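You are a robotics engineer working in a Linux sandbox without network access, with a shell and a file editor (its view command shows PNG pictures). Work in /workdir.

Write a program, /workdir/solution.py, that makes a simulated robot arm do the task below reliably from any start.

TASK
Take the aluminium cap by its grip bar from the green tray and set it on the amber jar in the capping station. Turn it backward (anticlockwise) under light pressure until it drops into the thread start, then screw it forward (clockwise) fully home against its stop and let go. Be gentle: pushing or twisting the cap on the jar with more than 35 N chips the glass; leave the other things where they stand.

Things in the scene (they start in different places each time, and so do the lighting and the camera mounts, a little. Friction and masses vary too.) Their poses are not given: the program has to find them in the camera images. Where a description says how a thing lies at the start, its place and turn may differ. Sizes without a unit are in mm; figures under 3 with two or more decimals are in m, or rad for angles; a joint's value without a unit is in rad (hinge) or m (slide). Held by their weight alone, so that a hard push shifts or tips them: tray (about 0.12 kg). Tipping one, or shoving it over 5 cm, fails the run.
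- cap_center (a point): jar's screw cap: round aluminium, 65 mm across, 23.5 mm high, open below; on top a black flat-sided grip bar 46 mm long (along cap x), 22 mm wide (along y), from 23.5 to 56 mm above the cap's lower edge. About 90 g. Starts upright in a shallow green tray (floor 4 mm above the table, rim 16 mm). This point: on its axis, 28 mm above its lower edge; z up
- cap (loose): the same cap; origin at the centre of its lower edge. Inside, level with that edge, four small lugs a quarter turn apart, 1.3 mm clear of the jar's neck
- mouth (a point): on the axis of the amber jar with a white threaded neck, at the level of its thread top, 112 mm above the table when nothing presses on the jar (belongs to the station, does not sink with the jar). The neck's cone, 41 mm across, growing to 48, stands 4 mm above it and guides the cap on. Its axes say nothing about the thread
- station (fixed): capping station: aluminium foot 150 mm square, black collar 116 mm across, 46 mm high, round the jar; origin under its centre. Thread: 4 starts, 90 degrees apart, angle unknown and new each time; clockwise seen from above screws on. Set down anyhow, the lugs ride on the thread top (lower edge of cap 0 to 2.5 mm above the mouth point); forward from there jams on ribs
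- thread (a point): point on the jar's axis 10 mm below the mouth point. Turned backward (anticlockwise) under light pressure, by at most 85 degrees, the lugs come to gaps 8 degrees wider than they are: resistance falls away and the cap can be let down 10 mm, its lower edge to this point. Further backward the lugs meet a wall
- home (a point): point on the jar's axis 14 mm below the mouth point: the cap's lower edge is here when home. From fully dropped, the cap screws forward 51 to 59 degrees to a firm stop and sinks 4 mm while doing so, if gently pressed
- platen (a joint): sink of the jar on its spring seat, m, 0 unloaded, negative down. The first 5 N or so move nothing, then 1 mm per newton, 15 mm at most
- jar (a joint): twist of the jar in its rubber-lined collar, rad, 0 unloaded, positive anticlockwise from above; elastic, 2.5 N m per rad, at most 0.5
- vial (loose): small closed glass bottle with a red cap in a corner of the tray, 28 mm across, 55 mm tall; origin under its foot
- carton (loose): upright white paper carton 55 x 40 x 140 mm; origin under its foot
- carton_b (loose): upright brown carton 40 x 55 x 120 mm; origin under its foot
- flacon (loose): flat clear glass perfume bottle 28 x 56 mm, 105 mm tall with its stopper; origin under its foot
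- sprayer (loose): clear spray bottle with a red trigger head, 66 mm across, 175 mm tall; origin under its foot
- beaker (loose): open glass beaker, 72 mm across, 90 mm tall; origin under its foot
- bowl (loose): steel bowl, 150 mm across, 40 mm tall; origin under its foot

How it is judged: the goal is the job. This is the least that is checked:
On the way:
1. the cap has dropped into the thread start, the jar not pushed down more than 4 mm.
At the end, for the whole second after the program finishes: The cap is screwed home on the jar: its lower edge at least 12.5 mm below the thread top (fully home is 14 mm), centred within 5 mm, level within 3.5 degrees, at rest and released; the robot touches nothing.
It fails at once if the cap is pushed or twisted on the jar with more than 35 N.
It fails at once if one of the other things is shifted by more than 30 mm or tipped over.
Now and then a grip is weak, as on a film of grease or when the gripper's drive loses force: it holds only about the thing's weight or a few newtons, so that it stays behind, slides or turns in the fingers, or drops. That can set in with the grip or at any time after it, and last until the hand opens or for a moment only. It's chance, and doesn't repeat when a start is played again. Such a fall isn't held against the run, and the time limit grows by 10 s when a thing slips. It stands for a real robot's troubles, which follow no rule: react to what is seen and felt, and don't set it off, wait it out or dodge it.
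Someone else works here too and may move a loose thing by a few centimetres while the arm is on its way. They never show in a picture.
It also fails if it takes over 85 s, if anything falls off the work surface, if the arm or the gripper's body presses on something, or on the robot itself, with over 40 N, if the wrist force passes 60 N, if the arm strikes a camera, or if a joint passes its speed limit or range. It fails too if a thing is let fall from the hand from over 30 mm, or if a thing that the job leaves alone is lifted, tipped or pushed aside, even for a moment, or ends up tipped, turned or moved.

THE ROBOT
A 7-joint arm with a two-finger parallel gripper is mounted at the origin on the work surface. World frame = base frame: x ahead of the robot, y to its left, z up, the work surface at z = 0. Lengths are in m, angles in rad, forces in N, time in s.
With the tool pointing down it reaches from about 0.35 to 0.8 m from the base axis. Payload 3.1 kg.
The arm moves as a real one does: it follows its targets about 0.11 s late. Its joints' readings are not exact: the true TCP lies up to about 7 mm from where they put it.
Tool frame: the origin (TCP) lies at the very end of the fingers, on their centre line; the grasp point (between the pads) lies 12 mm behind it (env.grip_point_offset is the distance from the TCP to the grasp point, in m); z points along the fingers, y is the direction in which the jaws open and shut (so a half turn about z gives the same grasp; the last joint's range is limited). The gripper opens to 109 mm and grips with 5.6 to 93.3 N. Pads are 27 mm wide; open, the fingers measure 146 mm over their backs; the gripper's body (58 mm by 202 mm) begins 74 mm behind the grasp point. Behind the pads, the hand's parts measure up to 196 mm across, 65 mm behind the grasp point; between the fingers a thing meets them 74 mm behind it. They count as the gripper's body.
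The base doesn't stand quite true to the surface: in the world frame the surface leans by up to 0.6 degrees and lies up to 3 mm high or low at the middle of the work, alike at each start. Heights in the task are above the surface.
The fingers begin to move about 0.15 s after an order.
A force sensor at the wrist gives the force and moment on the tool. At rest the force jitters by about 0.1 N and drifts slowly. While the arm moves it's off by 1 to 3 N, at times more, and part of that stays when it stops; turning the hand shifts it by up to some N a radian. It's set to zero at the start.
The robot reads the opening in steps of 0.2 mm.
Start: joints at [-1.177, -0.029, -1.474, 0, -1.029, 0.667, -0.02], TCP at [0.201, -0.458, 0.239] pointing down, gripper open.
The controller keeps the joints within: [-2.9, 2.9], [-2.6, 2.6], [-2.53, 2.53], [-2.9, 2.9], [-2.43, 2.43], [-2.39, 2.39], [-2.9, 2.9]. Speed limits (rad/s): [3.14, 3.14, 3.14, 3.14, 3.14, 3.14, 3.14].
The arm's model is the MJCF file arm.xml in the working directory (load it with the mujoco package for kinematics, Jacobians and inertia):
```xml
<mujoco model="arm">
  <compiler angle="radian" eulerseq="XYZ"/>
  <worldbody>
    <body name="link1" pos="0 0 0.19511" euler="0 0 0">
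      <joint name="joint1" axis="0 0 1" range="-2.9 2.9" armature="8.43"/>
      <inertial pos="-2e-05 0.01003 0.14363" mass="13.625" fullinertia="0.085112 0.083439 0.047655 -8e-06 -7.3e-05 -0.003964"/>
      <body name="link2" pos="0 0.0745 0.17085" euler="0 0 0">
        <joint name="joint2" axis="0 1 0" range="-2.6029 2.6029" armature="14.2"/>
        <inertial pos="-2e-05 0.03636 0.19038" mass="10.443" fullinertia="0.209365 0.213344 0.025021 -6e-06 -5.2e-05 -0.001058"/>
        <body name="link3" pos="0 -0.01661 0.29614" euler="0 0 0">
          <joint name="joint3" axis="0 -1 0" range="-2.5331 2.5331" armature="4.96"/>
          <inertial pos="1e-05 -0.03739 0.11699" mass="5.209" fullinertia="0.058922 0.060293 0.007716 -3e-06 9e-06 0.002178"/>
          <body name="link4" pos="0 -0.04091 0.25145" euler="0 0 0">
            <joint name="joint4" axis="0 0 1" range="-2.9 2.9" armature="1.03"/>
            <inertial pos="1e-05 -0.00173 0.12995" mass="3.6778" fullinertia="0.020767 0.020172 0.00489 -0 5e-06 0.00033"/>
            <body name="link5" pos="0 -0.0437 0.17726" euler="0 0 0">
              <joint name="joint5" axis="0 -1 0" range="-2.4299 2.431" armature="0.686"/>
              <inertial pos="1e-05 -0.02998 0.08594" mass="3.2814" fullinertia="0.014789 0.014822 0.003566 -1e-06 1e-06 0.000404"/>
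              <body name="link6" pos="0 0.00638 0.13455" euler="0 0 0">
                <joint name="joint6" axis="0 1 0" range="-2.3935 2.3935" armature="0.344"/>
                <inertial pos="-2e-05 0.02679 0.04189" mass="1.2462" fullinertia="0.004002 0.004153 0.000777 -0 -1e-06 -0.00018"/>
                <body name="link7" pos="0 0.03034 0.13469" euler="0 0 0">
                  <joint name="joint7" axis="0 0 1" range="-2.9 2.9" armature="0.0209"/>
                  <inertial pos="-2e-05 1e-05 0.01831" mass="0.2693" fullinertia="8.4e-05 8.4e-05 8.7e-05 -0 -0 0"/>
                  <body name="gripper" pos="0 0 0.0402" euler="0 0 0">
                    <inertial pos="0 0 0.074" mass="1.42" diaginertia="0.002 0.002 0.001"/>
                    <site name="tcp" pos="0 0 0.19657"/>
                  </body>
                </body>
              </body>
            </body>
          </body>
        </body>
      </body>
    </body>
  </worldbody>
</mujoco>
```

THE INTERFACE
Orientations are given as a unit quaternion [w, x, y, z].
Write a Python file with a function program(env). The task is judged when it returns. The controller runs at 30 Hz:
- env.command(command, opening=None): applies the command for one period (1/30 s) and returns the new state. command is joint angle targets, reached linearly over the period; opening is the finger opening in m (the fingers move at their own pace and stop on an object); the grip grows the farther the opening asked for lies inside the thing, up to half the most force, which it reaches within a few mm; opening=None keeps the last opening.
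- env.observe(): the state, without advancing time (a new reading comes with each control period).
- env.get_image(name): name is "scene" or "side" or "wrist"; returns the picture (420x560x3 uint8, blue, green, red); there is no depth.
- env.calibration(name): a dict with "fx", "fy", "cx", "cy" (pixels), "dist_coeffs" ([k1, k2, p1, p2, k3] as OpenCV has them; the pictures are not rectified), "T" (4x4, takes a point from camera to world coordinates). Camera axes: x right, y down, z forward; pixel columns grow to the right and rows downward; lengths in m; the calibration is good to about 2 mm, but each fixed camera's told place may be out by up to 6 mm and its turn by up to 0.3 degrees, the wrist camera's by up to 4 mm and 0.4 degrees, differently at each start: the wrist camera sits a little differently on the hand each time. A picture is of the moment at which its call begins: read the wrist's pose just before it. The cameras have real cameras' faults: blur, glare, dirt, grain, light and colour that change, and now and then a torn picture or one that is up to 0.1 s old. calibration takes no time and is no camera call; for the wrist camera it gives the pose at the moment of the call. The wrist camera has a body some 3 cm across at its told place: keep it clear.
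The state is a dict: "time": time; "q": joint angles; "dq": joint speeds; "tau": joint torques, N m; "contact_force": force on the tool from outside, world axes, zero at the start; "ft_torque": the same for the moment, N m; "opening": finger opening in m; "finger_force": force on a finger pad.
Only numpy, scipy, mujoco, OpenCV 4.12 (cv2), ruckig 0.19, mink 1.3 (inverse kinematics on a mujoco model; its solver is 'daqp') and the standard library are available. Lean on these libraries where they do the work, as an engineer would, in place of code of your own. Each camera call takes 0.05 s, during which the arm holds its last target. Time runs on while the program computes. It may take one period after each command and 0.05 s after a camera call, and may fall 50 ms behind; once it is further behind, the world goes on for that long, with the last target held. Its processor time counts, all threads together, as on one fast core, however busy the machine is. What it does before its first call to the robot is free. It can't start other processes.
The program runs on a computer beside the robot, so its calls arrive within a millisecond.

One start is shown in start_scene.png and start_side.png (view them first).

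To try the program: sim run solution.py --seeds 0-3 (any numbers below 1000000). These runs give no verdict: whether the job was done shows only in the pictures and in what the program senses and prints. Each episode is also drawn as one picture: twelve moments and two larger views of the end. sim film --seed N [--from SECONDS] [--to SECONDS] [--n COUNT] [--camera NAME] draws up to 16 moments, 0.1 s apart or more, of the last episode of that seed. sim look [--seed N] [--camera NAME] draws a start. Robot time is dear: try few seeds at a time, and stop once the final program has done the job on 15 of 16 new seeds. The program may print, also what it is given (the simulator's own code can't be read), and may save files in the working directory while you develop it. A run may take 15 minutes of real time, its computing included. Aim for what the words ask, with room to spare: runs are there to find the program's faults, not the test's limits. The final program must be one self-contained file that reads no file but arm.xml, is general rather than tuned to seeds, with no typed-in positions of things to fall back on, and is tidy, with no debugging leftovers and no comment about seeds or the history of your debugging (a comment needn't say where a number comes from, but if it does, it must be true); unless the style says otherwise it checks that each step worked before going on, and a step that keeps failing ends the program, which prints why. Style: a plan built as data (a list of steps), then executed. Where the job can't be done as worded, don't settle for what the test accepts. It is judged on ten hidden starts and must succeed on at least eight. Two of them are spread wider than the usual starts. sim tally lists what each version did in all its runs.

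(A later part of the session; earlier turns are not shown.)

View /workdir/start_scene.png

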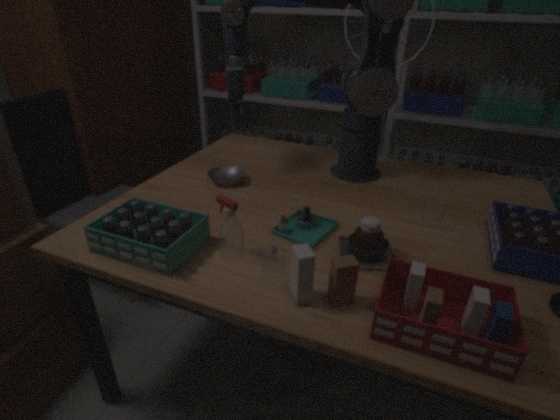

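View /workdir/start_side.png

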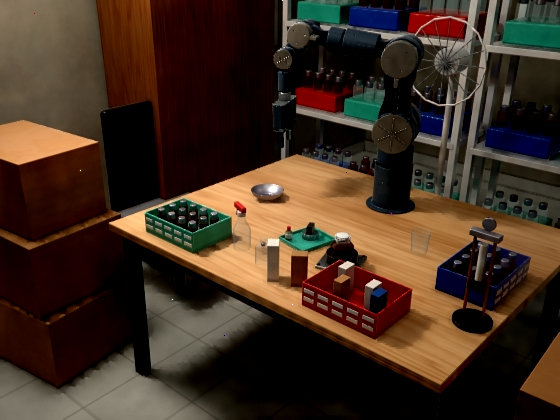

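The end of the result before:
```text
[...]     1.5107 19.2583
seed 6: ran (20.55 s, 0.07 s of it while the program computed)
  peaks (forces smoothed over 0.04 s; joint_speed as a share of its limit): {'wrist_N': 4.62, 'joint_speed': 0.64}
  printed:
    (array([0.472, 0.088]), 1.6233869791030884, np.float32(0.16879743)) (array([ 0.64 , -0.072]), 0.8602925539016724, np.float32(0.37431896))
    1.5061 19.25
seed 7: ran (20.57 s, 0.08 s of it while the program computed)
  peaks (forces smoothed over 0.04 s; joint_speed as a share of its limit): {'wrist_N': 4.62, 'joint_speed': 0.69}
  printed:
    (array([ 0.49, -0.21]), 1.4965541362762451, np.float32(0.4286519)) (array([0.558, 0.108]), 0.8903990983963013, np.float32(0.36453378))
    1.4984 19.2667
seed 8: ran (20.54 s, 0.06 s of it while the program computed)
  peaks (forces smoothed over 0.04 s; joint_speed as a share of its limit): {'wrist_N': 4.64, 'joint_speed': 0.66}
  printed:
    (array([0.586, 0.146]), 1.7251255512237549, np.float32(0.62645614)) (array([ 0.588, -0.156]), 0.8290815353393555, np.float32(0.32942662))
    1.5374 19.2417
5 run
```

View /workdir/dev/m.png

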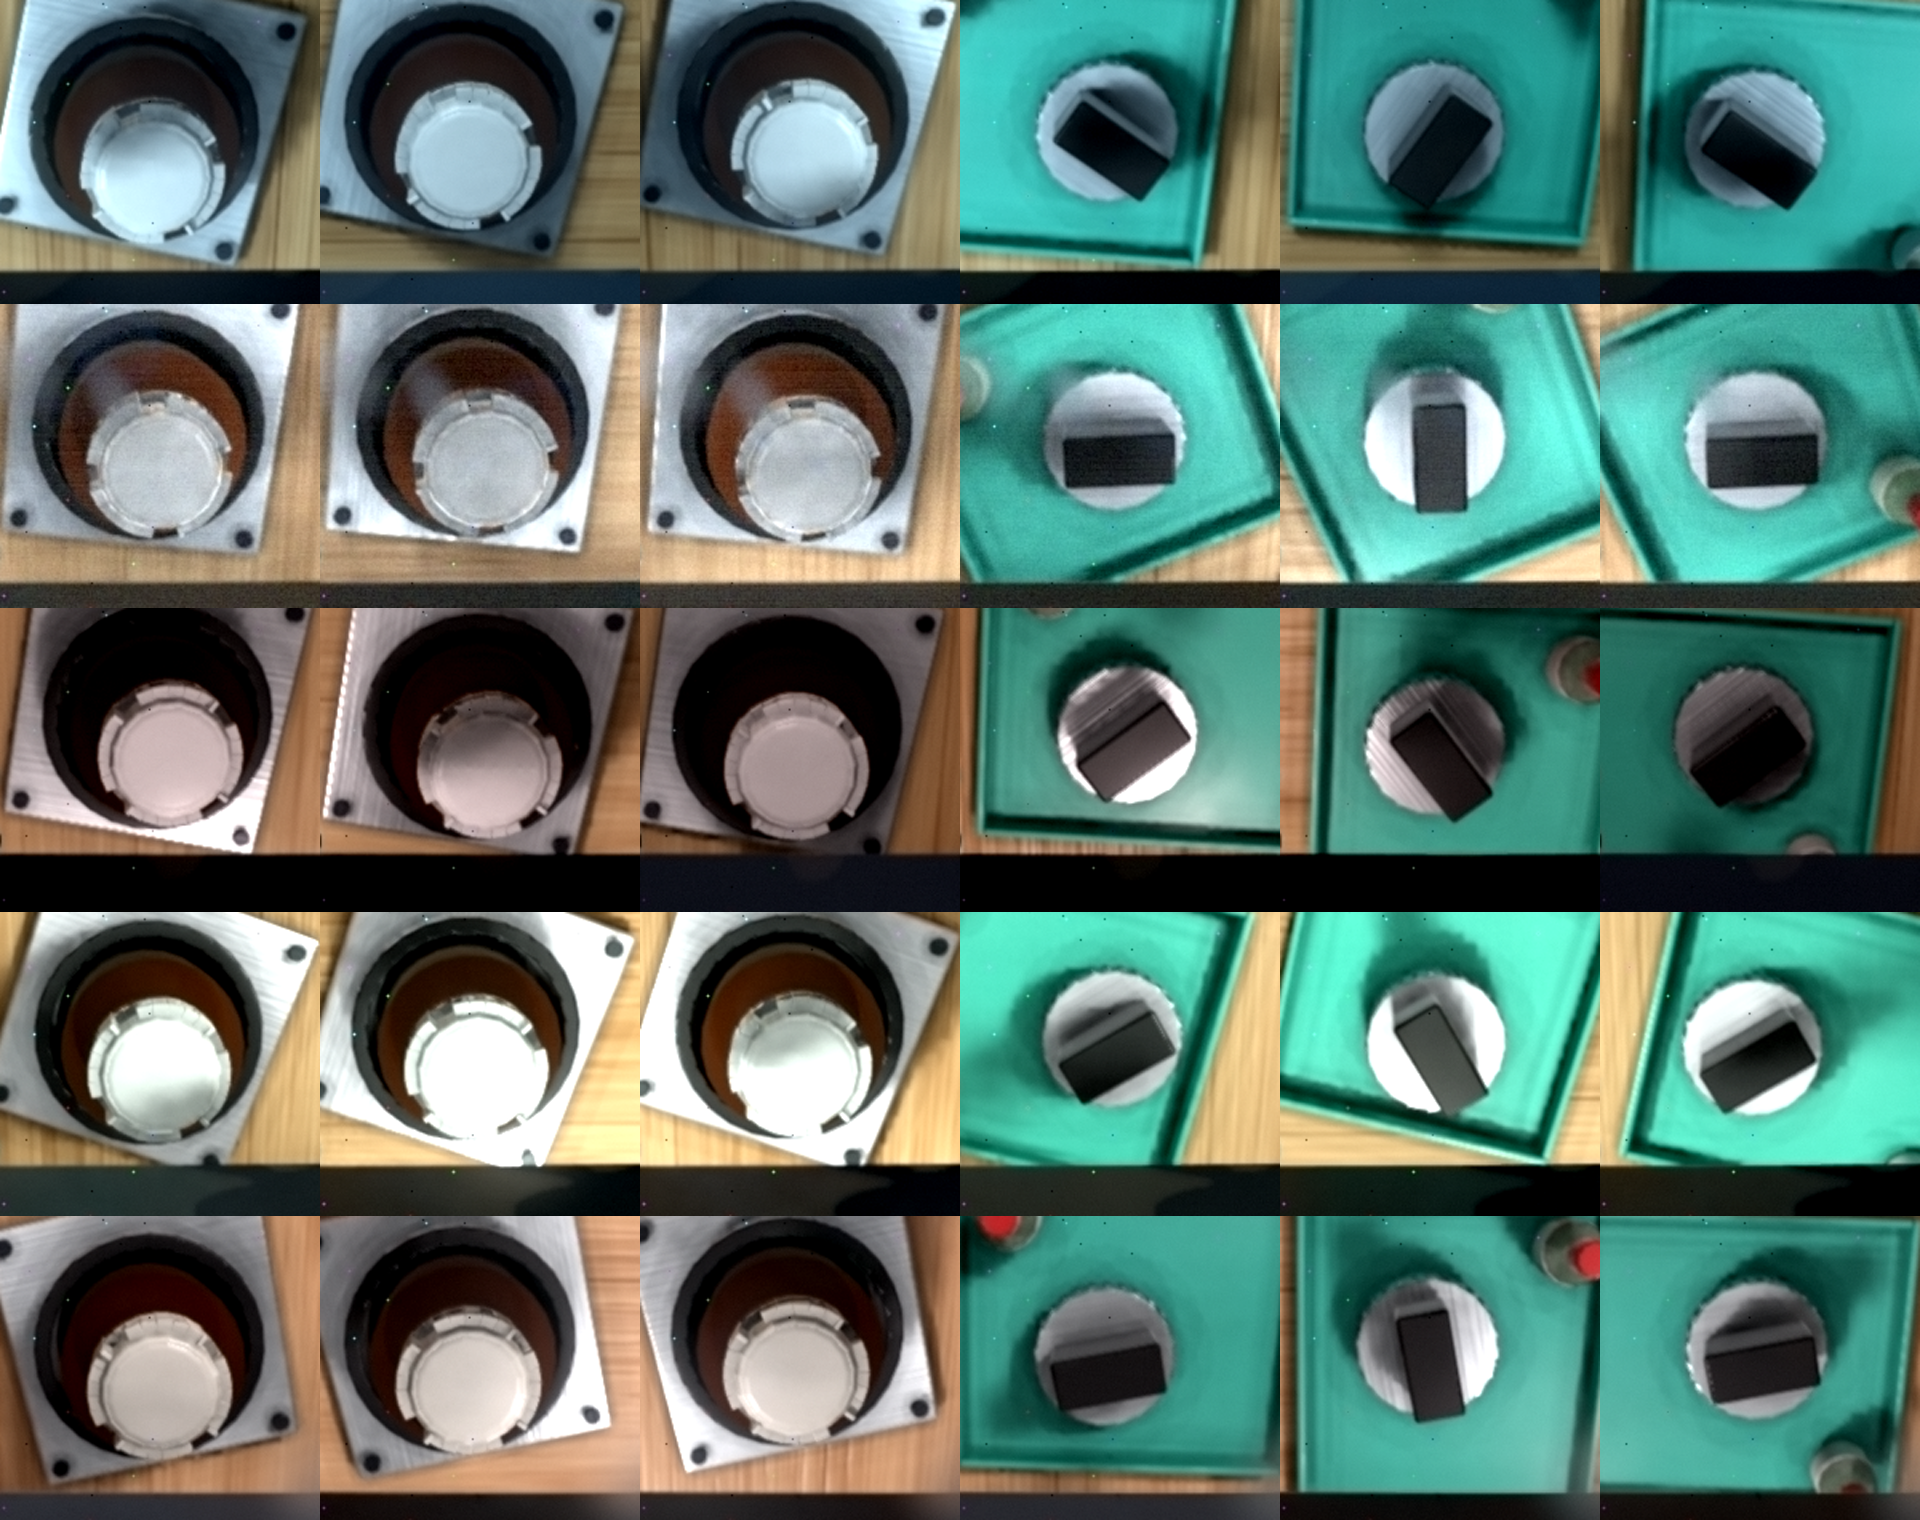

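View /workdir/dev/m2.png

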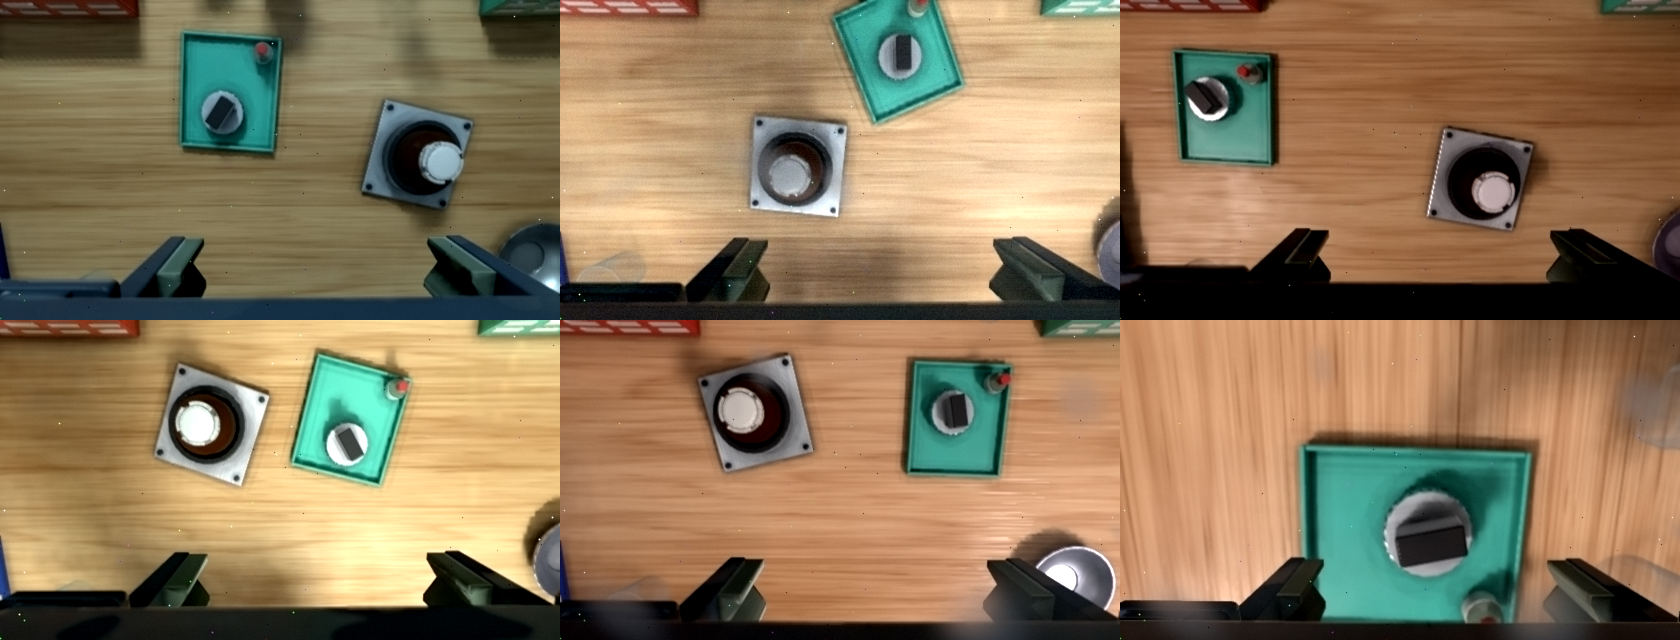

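```bash
cd /workdir; cat > solution.py <<'E'
"""Take the cap from its tray, find the jar's thread start and screw the cap home.

The wrist camera finds the jar and the cap by their outlines. Heights are found by touch, and
the cap is threaded on under force control. PLAN, near the end, lists the steps.

A hand pose is [x, y, z, yaw] of the TCP with the fingers pointing down; yaw grows anticlockwise
seen from above. Units are m, rad, N and s.
"""
from dataclasses import dataclass
from typing import Callable

import cv2
import mink
import mujoco
import numpy as np
import ruckig
from scipy.optimize import minimize

DT = 1 / 30

# Dimensions of the things.
CAP_RADIUS, CAP_HEIGHT = 0.0325, 0.0235
BAR_LENGTH, BAR_WIDTH, BAR_TOP = 0.046, 0.022, 0.056
TRAY_FLOOR = 0.004
MOUTH_HEIGHT, THREAD_RADIUS = 0.112, 0.028
COLLAR_HEIGHT, COLLAR_RADIUS = 0.046, 0.058
DROP_DEPTH, HOME_DEPTH = 0.010, 0.014

# Hand.
WIDE_OPEN, AROUND_BAR, GRIPPING = 0.109, 0.042, 0.010
FINGERTIP_GAP = 0.001
TRAVEL_HEIGHT = 0.22
SURVEY_POSES = [(0.49, 0.0, 0.45, 0.0), (0.40, 0.12, 0.45, 0.0), (0.40, -0.12, 0.45, 0.0),
                (0.60, -0.12, 0.42, 0.0), (0.60, 0.12, 0.42, 0.0)]

# Forces and turning speeds on the jar.
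PRESS_FORCE = 6.3
FORCE_LIMIT = 20.0
WALL_TORQUE, STOP_TORQUE = 0.20, 0.35
BACK_SPEED, SCREW_SPEED = np.radians(16), np.radians(25)


class StepFailed(Exception):
    """A step's check found that it has not worked."""


def require(condition, reason):
    if not condition:
        raise StepFailed(reason)


def rotation2(angle):
    c, s = np.cos(angle), np.sin(angle)
    return np.array([[c, -s], [s, c]])


def bearing(xy):
    """The hand's yaw at which the last joint is in the middle of its range above xy."""
    return np.arctan2(xy[1], xy[0])


def nearest_half_turn(angle, near):
    return near + (angle - near + np.pi / 2) % np.pi - np.pi / 2


# ---------------------------------------------------------------------------------------- arm

class Arm:
    """Hand poses in, joint targets out; also keeps the latest readings."""

    def __init__(self, env):
        self.env = env
        self.model = mujoco.MjModel.from_xml_path("arm.xml")
        self.sensed = mink.Configuration(self.model)
        self.target = mink.Configuration(self.model)
        self.tcp_task = mink.FrameTask("tcp", "site", position_cost=1.0, orientation_cost=1.0)
        self.posture_task = mink.PostureTask(self.model, cost=np.array([0, 0, 0, 0.03, 0, 0.003, 0]))
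        self.state = env.observe()
        self.target.update(self.state["q"])
        self.posture_task.set_target(self.state["q"])
        self.goal = self.pose()
        self.bias = np.zeros(4)
        self.wrench = np.zeros(4)  # force x, y, z and moment about z, less the bias, smoothed

    def tool_frame(self):
        self.sensed.update(self.state["q"])
        return self.sensed.get_transform_frame_to_world("tcp", "site").as_matrix()

    def pose(self):
        frame = self.tool_frame()
        ahead = bearing(frame[:2, 3])
        axis = rotation2(-ahead) @ -frame[:2, 0]
        return np.r_[frame[:3, 3], ahead + np.arctan2(axis[1], axis[0])]

    def raw_wrench(self):
        return np.r_[self.state["contact_force"], self.state["ft_torque"][2]]

    def tick(self, goal, opening=None):
        """Command a hand pose for one control period."""
        self.goal = np.array(goal, float)
        turn = mink.SO3.from_z_radians(self.goal[3]) @ mink.SO3.from_y_radians(np.pi)
        self.tcp_task.set_target(mink.SE3.from_rotation_and_translation(turn, self.goal[:3]))
        for _ in range(2):
            speed = mink.solve_ik(self.target, [self.tcp_task, self.posture_task], DT, "daqp", damping=1e-6)
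            self.target.integrate_inplace(np.clip(speed, -1.3 * 2, 1.3 * 2), DT)
        self.state = self.env.command(self.target.q, opening)
        self.wrench += 0.5 * (self.raw_wrench() - self.bias - self.wrench)

    def hold(self, seconds, opening=None):
        for _ in range(round(seconds / DT)):
            self.tick(self.goal, opening)

    def move(self, goal, speed=0.4, accel=1.0, opening=None, watch=None):
        """Move on a straight line; watch() is called every period and may raise."""
        limits = ruckig.InputParameter(4)
        limits.current_position = list(self.goal)
        limits.target_position = [float(v) for v in goal]
        limits.max_velocity = [speed] * 3 + [1.9]
        limits.max_acceleration = [accel] * 3 + [5.0]
        limits.max_jerk = [6 * accel] * 3 + [30.0]
        limits.synchronization = ruckig.Synchronization.Phase
        path = ruckig.Trajectory(4)
        ruckig.Ruckig(4).calculate(limits, path)
        for t in np.arange(DT, path.duration + DT, DT):
            self.tick(path.at_time(min(t, path.duration))[0], opening)
            if watch:
                watch()

    def move_to_height(self, z, **options):
        self.move([*self.goal[:2], z, self.goal[3]], **options)

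    def tare(self):
        """Come to rest and take the present load as zero."""
        self.hold(0.3)
        readings = []
        for _ in range(7):
            self.tick(self.goal)
            readings.append(self.raw_wrench())
        self.bias = np.mean(readings, axis=0)
        self.wrench = np.zeros(4)

    def comply(self, press, turn_speed=0.0, max_speed=0.010):
        """One period of pressing down with a force while giving way sideways and turning."""
        side = self.wrench[:2]
        excess = max(np.linalg.norm(side) - 1.5, 0.0)
        give = min(0.0006 * excess, 0.008) * side / (np.linalg.norm(side) + 1e-9)
        rise = np.clip(0.0018 * (self.wrench[2] - press), -max_speed, 0.02)
        self.tick(self.goal + DT * np.r_[give, rise, turn_speed])
        require(np.linalg.norm(self.wrench[:3]) < FORCE_LIMIT, "the force on the hand is too high")


# ------------------------------------------------------------------------------------- vision

def circle_outline(radius, z, count=60):
    """An outline is (points, tangents), each n x 3."""
    a = np.linspace(0, 2 * np.pi, count, endpoint=False)
    return (np.c_[radius * np.cos(a), radius * np.sin(a), np.full(count, z)],
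            np.c_[-np.sin(a), np.cos(a), np.zeros(count)])


def bar_outline():
    corners = np.array([[1, 1], [-1, 1], [-1, -1], [1, -1], [1, 1]]) * [BAR_LENGTH / 2, BAR_WIDTH / 2]
    points, tangents = [], []
    for a, b in zip(corners, corners[1:]):
        length = np.linalg.norm(b - a)
        for share in np.linspace(0.07, 0.93, round(length / 0.002)):
            points.append([*(a + share * (b - a)), BAR_TOP])
            tangents.append([*((b - a) / length), 0.0])
    return np.array(points), np.array(tangents)


def joined(*outlines):
    return tuple(np.vstack(part) for part in zip(*outlines))


CAP_OUTLINE = joined(circle_outline(CAP_RADIUS, CAP_HEIGHT), bar_outline())
NECK_OUTLINE = circle_outline(THREAD_RADIUS, 0.0, 90)


def edge_tensor(image):
    """Per pixel: edge energy, and the two components of its doubled direction."""
    smooth = cv2.GaussianBlur(image, (0, 0), 0.8)
    gx, gy = cv2.Sobel(smooth, -1, 1, 0, scale=1 / 8), cv2.Sobel(smooth, -1, 0, 1, scale=1 / 8)
    return np.dstack([(gx * gx + gy * gy).sum(2), (gx * gx - gy * gy).sum(2), (2 * gx * gy).sum(2)])


def ring_mean(image, inner, outer):
    y, x = np.mgrid[-int(outer):int(outer) + 1, -int(outer):int(outer) + 1]
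    kernel = ((np.hypot(x, y) >= inner) & (np.hypot(x, y) <= outer)).astype(float)
    return cv2.filter2D(image, -1, kernel / kernel.sum())


def circle_evidence(image, radius):
    """Per pixel: about 1 where an edge runs all round it at the radius, about 0 elsewhere."""
    energy, cos2, sin2 = cv2.split(edge_tensor(image))
    energy += 0.06 ** 2
    reach = int(radius) + 3
    y, x = np.mgrid[-reach:reach + 1, -reach:reach + 1]
    weight = np.exp(-0.5 * ((np.hypot(x, y) - radius) / 0.7) ** 2)
    weight /= weight.sum()
    angle = 2 * np.arctan2(y, x)
    return (cv2.filter2D(cos2 / energy, -1, weight * np.cos(angle))
            + cv2.filter2D(sin2 / energy, -1, weight * np.sin(angle)))


class View:
    """An undistorted wrist picture with the pose from which it was taken."""

    CELL = 0.002  # size of a pixel of the top-down maps

    def __init__(self, picture, calibration, camera_shift=(0, 0, 0)):
        c = calibration
        intrinsics = np.array([[c["fx"], 0, c["cx"]], [0, c["fy"], c["cy"]], [0, 0, 1]])
        picture = cv2.undistort(cv2.medianBlur(picture, 3), intrinsics, np.array(c["dist_coeffs"]))
        frame = np.array(c["T"], float)
        frame[:3, 3] += camera_shift
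        self.projection = intrinsics @ np.linalg.inv(frame)[:3]
        self.image = np.log(picture.astype(np.float32) + 12)
        self.edges = edge_tensor(self.image)

    def top_down(self, z, centre, reach):
        """The picture laid on the level plane at height z: columns along x, rows along y."""
        size = int(2 * reach / self.CELL) + 1
        to_world = np.array([[self.CELL, 0, centre[0] - reach], [0, self.CELL, centre[1] - reach],
                             [0, 0, z], [0, 0, 1]])
        return cv2.warpPerspective(self.image, self.projection @ to_world, (size, size),
                                   flags=cv2.INTER_LINEAR | cv2.WARP_INVERSE_MAP,
                                   borderMode=cv2.BORDER_REPLICATE)

    def best_place(self, score, centre, reach):
        _, best, _, cell = cv2.minMaxLoc(score)
        return np.asarray(centre) - reach + self.CELL * np.array(cell), best

    def search_jar(self, centre, reach):
        """Where a light round neck stands above a dark round collar: (xy, score)."""
        neck, collar = (self.top_down(z, centre, reach) for z in (MOUTH_HEIGHT, COLLAR_HEIGHT))
        contrast = (ring_mean(neck[..., 0], 0, 0.018 / self.CELL)
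                    - ring_mean(collar[..., 0], 0.040 / self.CELL, 0.054 / self.CELL))
        roundness = (circle_evidence(neck, THREAD_RADIUS / self.CELL)
                     + circle_evidence(collar, COLLAR_RADIUS / self.CELL))
        return self.best_place(np.clip(2 * contrast, 0, 1) * roundness, centre, reach)

    def search_cap(self, z, centre, reach):
        """Where a light disc with a dark middle stands at height z: (xy, score)."""
        disc, bar = (self.top_down(z + h, centre, reach) for h in (CAP_HEIGHT, BAR_TOP - 0.008))
        contrast = (ring_mean(disc[..., 0], 0.022 / self.CELL, 0.030 / self.CELL)
                    - ring_mean(bar[..., 0], 0, 0.010 / self.CELL))
        roundness = circle_evidence(disc, CAP_RADIUS / self.CELL)
        return self.best_place(np.clip(3 * contrast, 0, 1) * roundness, centre, reach)

    def project(self, points):
        pixels = points @ self.projection[:, :3].T + self.projection[:, 3]
        return pixels[..., :2] / pixels[..., 2:]

    def match(self, outline, poses):
        """How well (0 to 1) the outline lies on edges, for each pose [x, y, z, yaw]."""
        poses = np.atleast_2d(poses)
        c, s = np.cos(poses[:, 3:]), np.sin(poses[:, 3:])
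        points, tangents = (np.stack([c * v[:, 0] - s * v[:, 1], s * v[:, 0] + c * v[:, 1],
                                      np.ones_like(c) * v[:, 2]], axis=-1) for v in outline)
        points += poses[:, None, :3]
        pixels = self.project(points)
        along = self.project(points + 0.001 * tangents) - pixels
        angle = 2 * np.arctan2(along[..., 1], along[..., 0])
        edges = cv2.remap(self.edges, pixels.astype(np.float32), None, cv2.INTER_LINEAR)
        aligned = -(edges[..., 1] * np.cos(angle) + edges[..., 2] * np.sin(angle))
        strength = np.sqrt(np.maximum(aligned, 0))
        return (strength / (strength + 0.08)).mean(axis=1)

    def fit(self, outline, candidates, steps):
        """Refine the best of the candidate poses along the axes with non-zero steps: (pose, score)."""
        start = candidates[np.argmax(self.match(outline, candidates))]
        axes = np.diag(steps)[np.flatnonzero(steps)]
        simplex = np.vstack([np.zeros(len(axes)), np.eye(len(axes))])
        best = minimize(lambda u: -self.match(outline, start + u @ axes)[0], simplex[0], method="Nelder-Mead",
                        options={"initial_simplex": simplex, "xatol": 0.05, "fatol": 1e-3})
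        return start + best.x @ axes, -best.fun

    def fit_neck(self, xy):
        near = np.arange(-0.003, 0.0031, 0.001)
        candidates = grid(xy[0] + near, xy[1] + near, MOUTH_HEIGHT + np.array([-0.008, 0, 0.008]), [0])
        return self.fit(NECK_OUTLINE, candidates, [0.001, 0.001, 0.002, 0])

    def fit_cap(self, xy, z):
        near = np.array([-0.0015, 0, 0.0015])
        candidates = grid(xy[0] + near, xy[1] + near, [z], np.radians(np.arange(0, 180, 3)))
        return self.fit(CAP_OUTLINE, candidates, [0.001, 0.001, 0.002, 0.03])


def grid(*axes):
    return np.stack(np.meshgrid(*axes), axis=-1).reshape(-1, len(axes))
E
cat > dev/t1.py <<'E'
import sys;sys.path.insert(0,'.')
from solution import *
import pickle,glob,time
np.set_printoptions(precision=4,suppress=True,linewidth=170)
for f in sorted(glob.glob('dev/[ts]_*.pk')):
    o,l=pickle.load(open(f,'rb'));x=o[0 if 't_' in f else 3];v=View(x[3],x[1]);j=v.search_jar((.55,0),.45);c=v.search_cap(.004,(.55,0),.45);print(f,j,c,v.fit_neck(j[0]),v.fit_cap(c[0],.004))
    if 's_' in f: continue
    for i,x in enumerate(o[1:]):
        t=time.time();v=View(x[3],x[1]);p=x[2][:2,3]
        if i<3: c=v.search_jar(p,.1);r=v.fit_neck(c[0])
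        else: c=v.search_cap(.004,p,.1);r=v.fit_cap(c[0],.004)
        cam=x[1]['T'][:3,3];z=.112 if i<3 else .004+.04;q=r[0][:3]+[0,0,0 if i<3 else .04];q=cam+(q-cam)*(z-cam[2])/(q[2]-cam[2])
        print('  ',c[0],round(c[1],2),r[0],round(r[1],2),q[:2],round(time.time()-t,3))
E
python dev/t1.py | sed 's/np.float..//g;s/array//g'
```

```text
dev/s_1.5045.pk (([0.516, 0.182]), 1.1496717929840088) (([ 0.464, -0.128]), 0.8079296946525574) (([0.5227, 0.1709, 0.1346, 0.    ]), (0.530041314255024)) (([ 0.4644, -0.1262,  0.0047,  1.3961]), (0.7391559833671644))
dev/s_1.5069.pk (([ 0.526, -0.218]), 1.343277931213379) (([0.608, 0.146]), 0.8289064168930054) (([ 0.5265, -0.217 ,  0.112 ,  0.    ]), (0.690301080321315)) (([0.6075, 0.1458, 0.0046, 2.8913]), (0.8016982379002527))
dev/s_1.5229.pk (([ 0.49 , -0.136]), 1.6128787994384766) (([0.384, 0.158]), 0.3645094335079193) (([ 0.4883, -0.1345,  0.1049,  0.    ]), (0.7392408711186155)) (([0.3813, 0.1609, 0.0083, 1.5045]), (0.4496200891596734))
dev/s_1.5237.pk (([0.45 , 0.168]), 0.8347694277763367) (([ 0.644, -0.058]), 0.8231568932533264) (([0.4511, 0.1711, 0.1033, 0.    ]), (0.5103552018277907)) (([ 0.6449, -0.0586,  0.0058,  0.6874]), (0.7809223058628708))
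dev/t_1.4984.pk (([ 0.492, -0.2  ]), 1.5543863773345947) (([0.558, 0.108]), 0.8903990983963013) (([ 0.4948, -0.1902,  0.1342,  0.    ]), (0.799162302153754)) (([0.5576, 0.1079, 0.0024, 2.5214]), (0.8367246153171009))
   [ 0.4925 -0.2022] 1.5 [ 0.4937 -0.2067  0.1224  0.    ] 0.7 [ 0.493  -0.2034] 0.032
   [ 0.492  -0.2059] 1.68 [ 0.4946 -0.2047  0.1266  0.    ] 0.8 [ 0.4903 -0.2056] 0.031
   [ 0.492  -0.2099] 1.59 [ 0.4912 -0.2065  0.1236  0.    ] 0.74 [ 0.4922 -0.2099] 0.032
   [0.5603 0.1101] 0.85 [0.5603 0.1082 0.0064 2.5277] 0.84 [0.5602 0.1089] 0.033
   [0.558 0.106] 0.78 [0.5574 0.107  0.0058 2.5221] 0.8 [0.5569 0.1069] 0.033
   [0.56  0.104] 0.79 [0.5592 0.1042 0.0061 2.5346] 0.83 [0.5593 0.1036] 0.03
dev/t_1.5061.pk (([0.472, 0.088]), 1.806663155555725) (([ 0.64 , -0.072]), 0.8602925539016724) (([0.4756, 0.0838, 0.1356, 0.    ]), (0.781777941949884)) (([ 0.6407, -0.0721,  0.0039,  0.06  ]), (0.789749519808409))
   [0.4724 0.0881] 1.58 [0.473  0.0869 0.1235 0.    ] 0.7 [0.472  0.0903] 0.031
   [0.47  0.086] 1.58 [0.4747 0.0863 0.126  0.    ] 0.7 [0.4706 0.085 ] 0.032
   [0.476 0.082] 1.48 [0.4747 0.087  0.1225 0.    ] 0.69 [0.4757 0.0838] 0.029
   [ 0.6384 -0.068 ] 0.77 [ 0.6393 -0.0698  0.0075  0.0552] 0.79 [ 0.639  -0.0689] 0.036
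   [ 0.638 -0.074] 0.75 [ 0.6391 -0.0734  0.0092  0.0431] 0.76 [ 0.6377 -0.0738] 0.035
   [ 0.642 -0.076] 0.79 [ 0.6423 -0.0744  0.0064  0.0418] 0.8 [ 0.6425 -0.075 ] 0.036
dev/t_1.5107.pk (([ 0.45 , -0.112]), 1.7539865970611572) (([0.58 , 0.316]), 0.7399265766143799) (([ 0.453 , -0.1073,  0.1282,  0.    ]), (0.8618572900496815)) (([0.5812, 0.3155, 0.0036, 0.5684]), (0.6874252881537589))
   [ 0.4466 -0.1162] 1.65 [ 0.4478 -0.1172  0.124   0.    ] 0.8 [ 0.4467 -0.1139] 0.029
   [ 0.45  -0.114] 1.55 [ 0.4515 -0.1134  0.1202  0.    ] 0.74 [ 0.4491 -0.1142] 0.032
   [ 0.45  -0.112] 1.68 [ 0.4477 -0.1068  0.1272  0.    ] 0.84 [ 0.4489 -0.1113] 0.03
   [0.5724 0.3143] 0.78 [0.5736 0.3133 0.0056 0.6541] 0.81 [0.5735 0.3138] 0.035
   [0.5761 0.3141] 0.75 [0.5761 0.314  0.0051 0.6738] 0.81 [0.5758 0.3139] 0.032
   [0.5759 0.316 ] 0.86 [0.5762 0.3163 0.0035 0.6568] 0.82 [0.5761 0.3165] 0.035
dev/t_1.5205.pk (([0.568, 0.128]), 1.8658673763275146) (([ 0.54 , -0.086]), 0.8791385889053345) (([0.5668, 0.1203, 0.1437, 0.    ]), (0.905216789037005)) (([ 0.5404, -0.0858,  0.0047,  0.5557]), (0.8077717868837244))
   [0.5684 0.1281] 1.63 [0.5686 0.1243 0.1239 0.    ] 0.76 [0.5676 0.1278] 0.031
   [0.5702 0.128 ] 1.48 [0.5718 0.1278 0.121  0.    ] 0.72 [0.5692 0.1271] 0.027
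   [0.5681 0.128 ] 1.53 [0.5675 0.1309 0.1216 0.    ] 0.75 [0.5683 0.1282] 0.03
   [ 0.5406 -0.0861] 0.87 [ 0.5404 -0.0874  0.0023  0.5493] 0.82 [ 0.5405 -0.0878] 0.03
   [ 0.5401 -0.088 ] 0.83 [ 0.5402 -0.0883  0.0044  0.5453] 0.76 [ 0.5401 -0.0883] 0.034
   [ 0.54 -0.09] 0.85 [ 0.5408 -0.089   0.0016  0.5439] 0.83 [ 0.5407 -0.0883] 0.034
dev/t_1.5374.pk (([0.586, 0.148]), 1.8158819675445557) (([ 0.588, -0.156]), 0.8290815353393555) (([0.5837, 0.1471, 0.1226, 0.    ]), (0.8472612473282379)) (([ 0.5883, -0.1544,  0.0056,  0.1925]), (0.7958346199700662))
   [0.5863 0.1541] 1.56 [0.5875 0.147  0.1282 0.    ] 0.83 [0.5862 0.1522] 0.03
   [0.584 0.15 ] 1.59 [0.5846 0.1508 0.1222 0.    ] 0.74 [0.5814 0.1502] 0.031
   [0.5859 0.148 ] 1.62 [0.5841 0.1488 0.1216 0.    ] 0.73 [0.5848 0.1459] 0.029
   [ 0.5924 -0.1501] 0.81 [ 0.5918 -0.1522  0.0077  0.1802] 0.79 [ 0.5916 -0.1512] 0.033
   [ 0.586 -0.154] 0.78 [ 0.5888 -0.1534  0.0081  0.1865] 0.8 [ 0.5878 -0.1536] 0.034
   [ 0.5899 -0.158 ] 0.79 [ 0.5903 -0.1573  0.0053  0.1643] 0.81 [ 0.5904 -0.1577] 0.034
```

```bash
cd /workdir; python - <<'E'
s=open('solution.py').read()
s=s.replace("0.112, 0.028","0.112, 0.029")
s=s.replace("        self.projection = intrinsics","        self.origin = frame[:3, 3]\n        self.projection = intrinsics")
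s=s.replace("""    def match(self""",'''    def on_level(self, point, z):
        """xy at which the line of sight through the point meets height z."""
        ray = point - self.origin
        return (self.origin + ray * (z - self.origin[2]) / ray[2])[:2]

    def match(self''')
s=s.replace("""method="Nelder-Mead",
""","""method="Nelder-Mead",
                        bounds=[(-6, 6)] * len(axes),
""")
s=s.replace("np.array([-0.008, 0, 0.008])","np.array([-0.005, 0, 0.005])")
s=s[:s.index("def grid")]+'''def grid(*axes):
    return np.stack(np.meshgrid(*axes), axis=-1).reshape(-1, len(axes))


def see_jar(view, near, reach):
    """xy of the jar's axis, or None."""
    xy, score = view.search_jar(near, reach)
    if score < 0.7:
        return None
    pose, score = view.fit_neck(xy)
    return view.on_level(pose[:3], MOUTH_HEIGHT) if score > 0.45 else None


def see_cap(view, near, reach, z):
    """Pose of the upright cap whose lower edge is at about height z, or None."""
    xy, score = view.search_cap(z, near, reach)
    if score < 0.25:
        return None
    pose, score = view.fit_cap(xy, z)
    if score < 0.55:
        return None
    return np.r_[view.on_level(pose[:3] + [0, 0, CAP_HEIGHT], z + CAP_HEIGHT), z, pose[3]]


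# ---------------------------------------------------------------------------------------- job

class Job:
    """The steps of the task and what they have learnt so far."""

    def __init__(self, env):
        self.env = env
        self.arm = Arm(env)
        self.camera_offset = np.zeros(2)
        self.jar = None
        self.cap = None

    def look(self):
        shift = np.r_[rotation2(self.arm.goal[3]) @ self.camera_offset, 0.0]
        calibration = self.env.calibration("wrist")
        return View(self.env.get_image("wrist"), calibration, shift)

    def sight(self, detect, what):
        """Detect something in still pictures until two of them agree."""
        self.arm.hold(0.35)
        found = []
        for _ in range(5):
            now = detect(self.look())
            self.arm.hold(DT)
            if now is None:
                continue
            for before in found:
                if np.linalg.norm(now[:2] - before[:2]) < 0.0015:
                    return np.r_[(now[:2] + before[:2]) / 2, now[2:]]
            found.append(now)
        raise StepFailed(f"{what} is not seen clearly")

    def travel(self, goal):
        arm = self.arm
        if np.linalg.norm(arm.goal[:2] - goal[:2]) > 0.04:
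            if arm.goal[2] < TRAVEL_HEIGHT:
                arm.move_to_height(TRAVEL_HEIGHT)
            arm.move([*goal[:2], max(goal[2], TRAVEL_HEIGHT), goal[3]], opening=WIDE_OPEN)
        arm.move(goal, opening=WIDE_OPEN)

    def measure(self, detect, what, xy, z, yaws):
        seen = []
        for yaw in yaws:
            self.travel(np.r_[xy, z, yaw])
            seen.append(self.sight(detect, what))
        system = np.vstack([np.hstack([np.eye(2), -rotation2(yaw)]) for yaw in yaws])
        solution = np.linalg.solve(system, np.concatenate([s[:2] for s in seen]))
        print(what, seen, solution)
        return np.r_[solution[:2], seen[-1][2:]], solution[2:]

    def survey(self):
        for pose in SURVEY_POSES:
            self.arm.move_to_height(max(self.arm.goal[2], 0.30))
            self.arm.move(pose, speed=0.5)
            self.arm.hold(0.35)
            for _ in range(2):
                view, centre = self.look(), np.add(pose[:2], [0.06, 0])
                if self.jar is None:
                    self.jar = see_jar(view, centre, 0.42)
                if self.cap is None:
                    self.cap = see_cap(view, centre, 0.42, TRAY_FLOOR)
                if self.jar is not None and self.cap is not None:
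                    return
        raise StepFailed("not found")

    def measure_jar(self):
        yaws = bearing(self.jar) + np.array([-1.4, 1.4])
        self.jar, error = self.measure(lambda view: see_jar(view, self.jar, 0.08), "the jar",
                                       self.jar, MOUTH_HEIGHT + 0.055, yaws)
        self.camera_offset += error

    def measure_cap(self):
        xy, z = self.cap[:2], self.cap[2]
        yaw = nearest_half_turn(self.cap[3], bearing(xy))
        other = yaw - 2.6 * np.sign(yaw - bearing(xy))
        self.cap, error = self.measure(lambda view: see_cap(view, xy, 0.10, z), "the cap", xy, z + 0.10, [other, yaw])
        self.camera_offset += error
        self.cap[3] = nearest_half_turn(self.cap[3], yaw)

    def grasp(self):
        arm = self.arm
        x, y, z, yaw = self.cap
        arm.move([x, y, z + BAR_TOP + 0.016, yaw], opening=AROUND_BAR)
        arm.tare()
        self.look()
        while arm.wrench[2] < 3.0:
            height = arm.goal[2] - z - CAP_HEIGHT
            require(height > -0.015, "no touch")
            arm.tick(arm.goal - [0, 0, DT * (0.025 if height > 0.014 else 0.008), 0])
        touch = arm.pose()[2]
        print('touch', touch, touch - z - CAP_HEIGHT)
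        self.z0 = touch - CAP_HEIGHT - z
        arm.move_to_height(touch + FINGERTIP_GAP)
        arm.hold(0.2)
        self.look()
        arm.hold(0.9, GRIPPING)
        self.look()
        print('grip', arm.state['opening'], arm.state['finger_force'], arm.wrench)

    def carry(self):
        arm = self.arm
        z = self.z0 + MOUTH_HEIGHT + CAP_HEIGHT + FINGERTIP_GAP
        arm.move_to_height(z + 0.025)
        self.look()
        arm.move([*self.jar, z + 0.025, bearing(self.jar) - 0.3])
        arm.hold(0.2)
        self.look()
        arm.move_to_height(z + 0.012)
        arm.tare()
        self.zm = z
        print('grip', arm.state['opening'], arm.state['finger_force'], arm.wrench)

    def set_on(self):
        arm = self.arm
        while arm.wrench[2] < PRESS_FORCE - 1:
            arm.comply(PRESS_FORCE, max_speed=0.008)
            require(arm.goal[2] > self.zm - 0.03, 'no jar')
        for _ in range(15):
            arm.comply(PRESS_FORCE)
        self.top = arm.pose()[2]
        print('contact', self.top - self.zm, arm.goal[:2] - self.jar)
        self.look()

    def find_thread(self):
        arm = self.arm
        yaw = arm.goal[3]
        while arm.pose()[2] > self.top - 0.007 and arm.wrench[3] > -WALL_TORQUE and arm.goal[3] - yaw < 1.8:
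            arm.comply(PRESS_FORCE, BACK_SPEED * np.clip((arm.wrench[2] - 2.5) / 2, 0, 1))
        print('back', np.degrees(arm.goal[3] - yaw), arm.pose()[2] - self.top, arm.wrench)
        for _ in range(40):
            arm.comply(PRESS_FORCE)
        print('down', arm.pose()[2] - self.top, arm.wrench)

    def screw(self):
        arm = self.arm
        yaw = arm.goal[3]
        while arm.wrench[3] < STOP_TORQUE and yaw - arm.goal[3] < 1.5:
            arm.comply(PRESS_FORCE, -SCREW_SPEED)
        for _ in range(10):
            arm.comply(PRESS_FORCE)
        print('fwd', np.degrees(arm.goal[3] - yaw), arm.pose()[2] - self.top, arm.wrench)
        for _ in range(40):
            arm.comply(0, np.clip(arm.wrench[3], -0.3, 0.3))
        print('relaxed', np.degrees(arm.goal[3] - yaw), arm.pose()[2] - self.top, arm.wrench)
        arm.hold(0.6, AROUND_BAR)
        arm.move_to_height(arm.goal[2] + 0.08, speed=0.15)
        arm.hold(0.3, WIDE_OPEN)
        self.look()


def program(env):
    job = Job(env)
    for n in 'survey measure_jar measure_cap grasp carry set_on find_thread screw'.split():
        getattr(job, n)()
        print(n, job.arm.state['time'])
'''
open('solution.py','w').write(s)
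E
cat > dev/wrap.txt <<'E'

import pickle,traceback
np.set_printoptions(precision=4,suppress=True,linewidth=170)
_program=program
_log=[];_imgs=[]
_tick=Arm.tick
def _t(s,g,o=None):
    _tick(s,g,o);_log.append(np.r_[s.state['time'],s.goal,s.pose(),s.wrench,s.state['opening'],s.state['finger_force'],s.raw_wrench(),s.state['ft_torque'][:2]])
Arm.tick=_t
class _E:
    def __init__(s,e): s.e=e
    def __getattr__(s,n): return getattr(s.e,n)
    def get_image(s,n):
        c=s.e.calibration(n);st=s.e.observe();i=s.e.get_image(n);_imgs.append((st['time'],c,i,_log[-1] if _log else None));return i
def program(env):
    k='%.4f_%.4f'%tuple(np.array(env.calibration('scene')['T'])[:2,3]);print('key',k)
    try: _program(_E(env))
    except Exception: traceback.print_exc();print(traceback.format_exc())
    finally: pickle.dump((np.array(_log),_imgs),open('dev/r_%s.pk'%k,'wb'))
E
cat > dev/go <<'E'
#!/bin/bash
cd /workdir; cat solution.py dev/wrap.txt $2 > dev/logged.py; sim run dev/logged.py --seeds $1
E
chmod +x dev/go; dev/go 0-2
```

```text
seed 0: ran (35.74 s, 0.11 s of it while the program computed)
  peaks (forces smoothed over 0.04 s; joint_speed as a share of its limit): {'wrist_N': 7.81, 'joint_speed': 0.76}
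  printed:
    key 1.5045_0.2576
    survey 2.6667
    the jar [array([0.5163, 0.1837]), array([0.5207, 0.1776])] [0.5191 0.181  0.0037 0.0011]
    measure_jar 7.6917
    the cap [array([ 0.4679, -0.1285,  0.004 ,  1.3449]), array([ 0.4684, -0.1271,  0.004 ,  1.363 ])] [ 0.4683 -0.1279  0.0007  0.0001]
    measure_cap 13.5583
    touch 0.03343363516579839 0.005933635165798392
    grip 0.021728 46.569052934646606 [-0.0808  0.0058 -1.0294  0.0002]
    grasp 18.5583
    grip 0.021728 46.56883478164673 [0. 0. 0. 0.]
    carry 22.3417
    contact -0.0018205506435536867 [ 0. -0.]
    set_on 24.675
    back 19.87816003253223 -0.007214790773651586 [-0.3498 -0.6183  0.0296 -0.0006]
    down -0.009949413918240613 [-1.1686 -0.2476  6.7203 -0.0013]
    find_thread 28.1917
    fwd -69.1666666666666 -0.01393877668522478 [-1.0199  0.5501  6.1009  0.4972]
    relaxed -56.309487776724325 -0.011954758159949452 [-0.815   0.0147  0.1947  0.0284]
    screw 34.3917
seed 1: ran (38.3 s, 0.1 s of it while the program computed)
  peaks (forces smoothed over 0.04 s; joint_speed as a share of its limit): {'wrist_N': 7.99, 'joint_speed': 0.6}
  printed:
    key 1.5069_0.2362
    survey 2.6667
    the jar [array([ 0.5325, -0.2182]), array([ 0.5255, -0.2223])] [ 0.5294 -0.2209  0.0032 -0.0025]
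    measure_jar 8.0167
    the cap [array([0.6103, 0.1415, 0.004 , 2.8656]), array([0.6095, 0.142 , 0.004 , 2.8823])] [0.61   0.1419 0.0005 0.    ]
    measure_cap 13.9833
    touch 0.03323185180280061 0.00573185180280061
    grip 0.021728 46.59307658672333 [ 0.28   -0.5962 -0.9582  0.0065]
    grasp 19.0833
    grip 0.021728 46.593480706214905 [0. 0. 0. 0.]
    carry 22.8333
    contact -0.0016799352610048224 [ 0. -0.]
    set_on 25.1667
    back 55.042909487188524 -0.007184328570699339 [ 0.0933 -0.1838  0.2419 -0.0051]
    down -0.00996989433457901 [-0.8382 -0.131   6.5669 -0.0148]
    find_thread 30.85
    fwd -66.66666666666659 -0.01425494042661632 [-0.5318 -1.9217  6.1891  0.468 ]
    relaxed -54.253246778976326 -0.012029341654029413 [ 0.3945 -0.8746 -0.0624  0.0214]
    screw 36.95
seed 2: ran (39.28 s, 0.12 s of it while the program computed)
  peaks (forces smoothed over 0.04 s; joint_speed as a share of its limit): {'wrist_N': 8.17, 'joint_speed': 0.75}
  printed:
    key 1.5237_0.2638
    survey 2.6667
    the jar [array([0.4492, 0.1708]), array([0.4549, 0.1636])] [0.4527 0.1677 0.0044 0.0015]
    measure_jar 7.7
    the cap [array([ 0.6489, -0.0568,  0.004 ,  0.6887]), array([ 0.6482, -0.0568,  0.004 ,  0.6693])] [ 0.6486 -0.0569  0.0002 -0.0003]
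    measure_cap 14.6667
    touch 0.03294152105108264 0.005441521051082639
    grip 0.021728 46.68959580058437 [ 0.0223 -0.0312 -1.1441  0.0008]
    grasp 19.8
    grip 0.021728 46.69010712103599 [0. 0. 0. 0.]
    carry 23.1833
    contact 0.0010266551805982183 [ 0. -0.]
    set_on 25.15
    back 72.04057402818943 -0.007144877825901619 [ 0.4435 -0.3318 -0.0667  0.002 ]
    down -0.012480554503855962 [-0.7995 -0.5175  6.402   0.0006]
    find_thread 31.8
    fwd -67.49999999999997 -0.016717939482145783 [-0.1897 -0.9383  5.9371  0.4953]
    relaxed -54.476437000185875 -0.015119500247133183 [ 0.5934 -0.1833 -0.2285  0.0307]
    screw 37.9333
seed 0 drawn, picture: /workdir/pics/film_14_0.png
seed 1 drawn, picture: /workdir/pics/film_14_1.png
seed 2 drawn, picture: /workdir/pics/film_14_2.png
3 run
```

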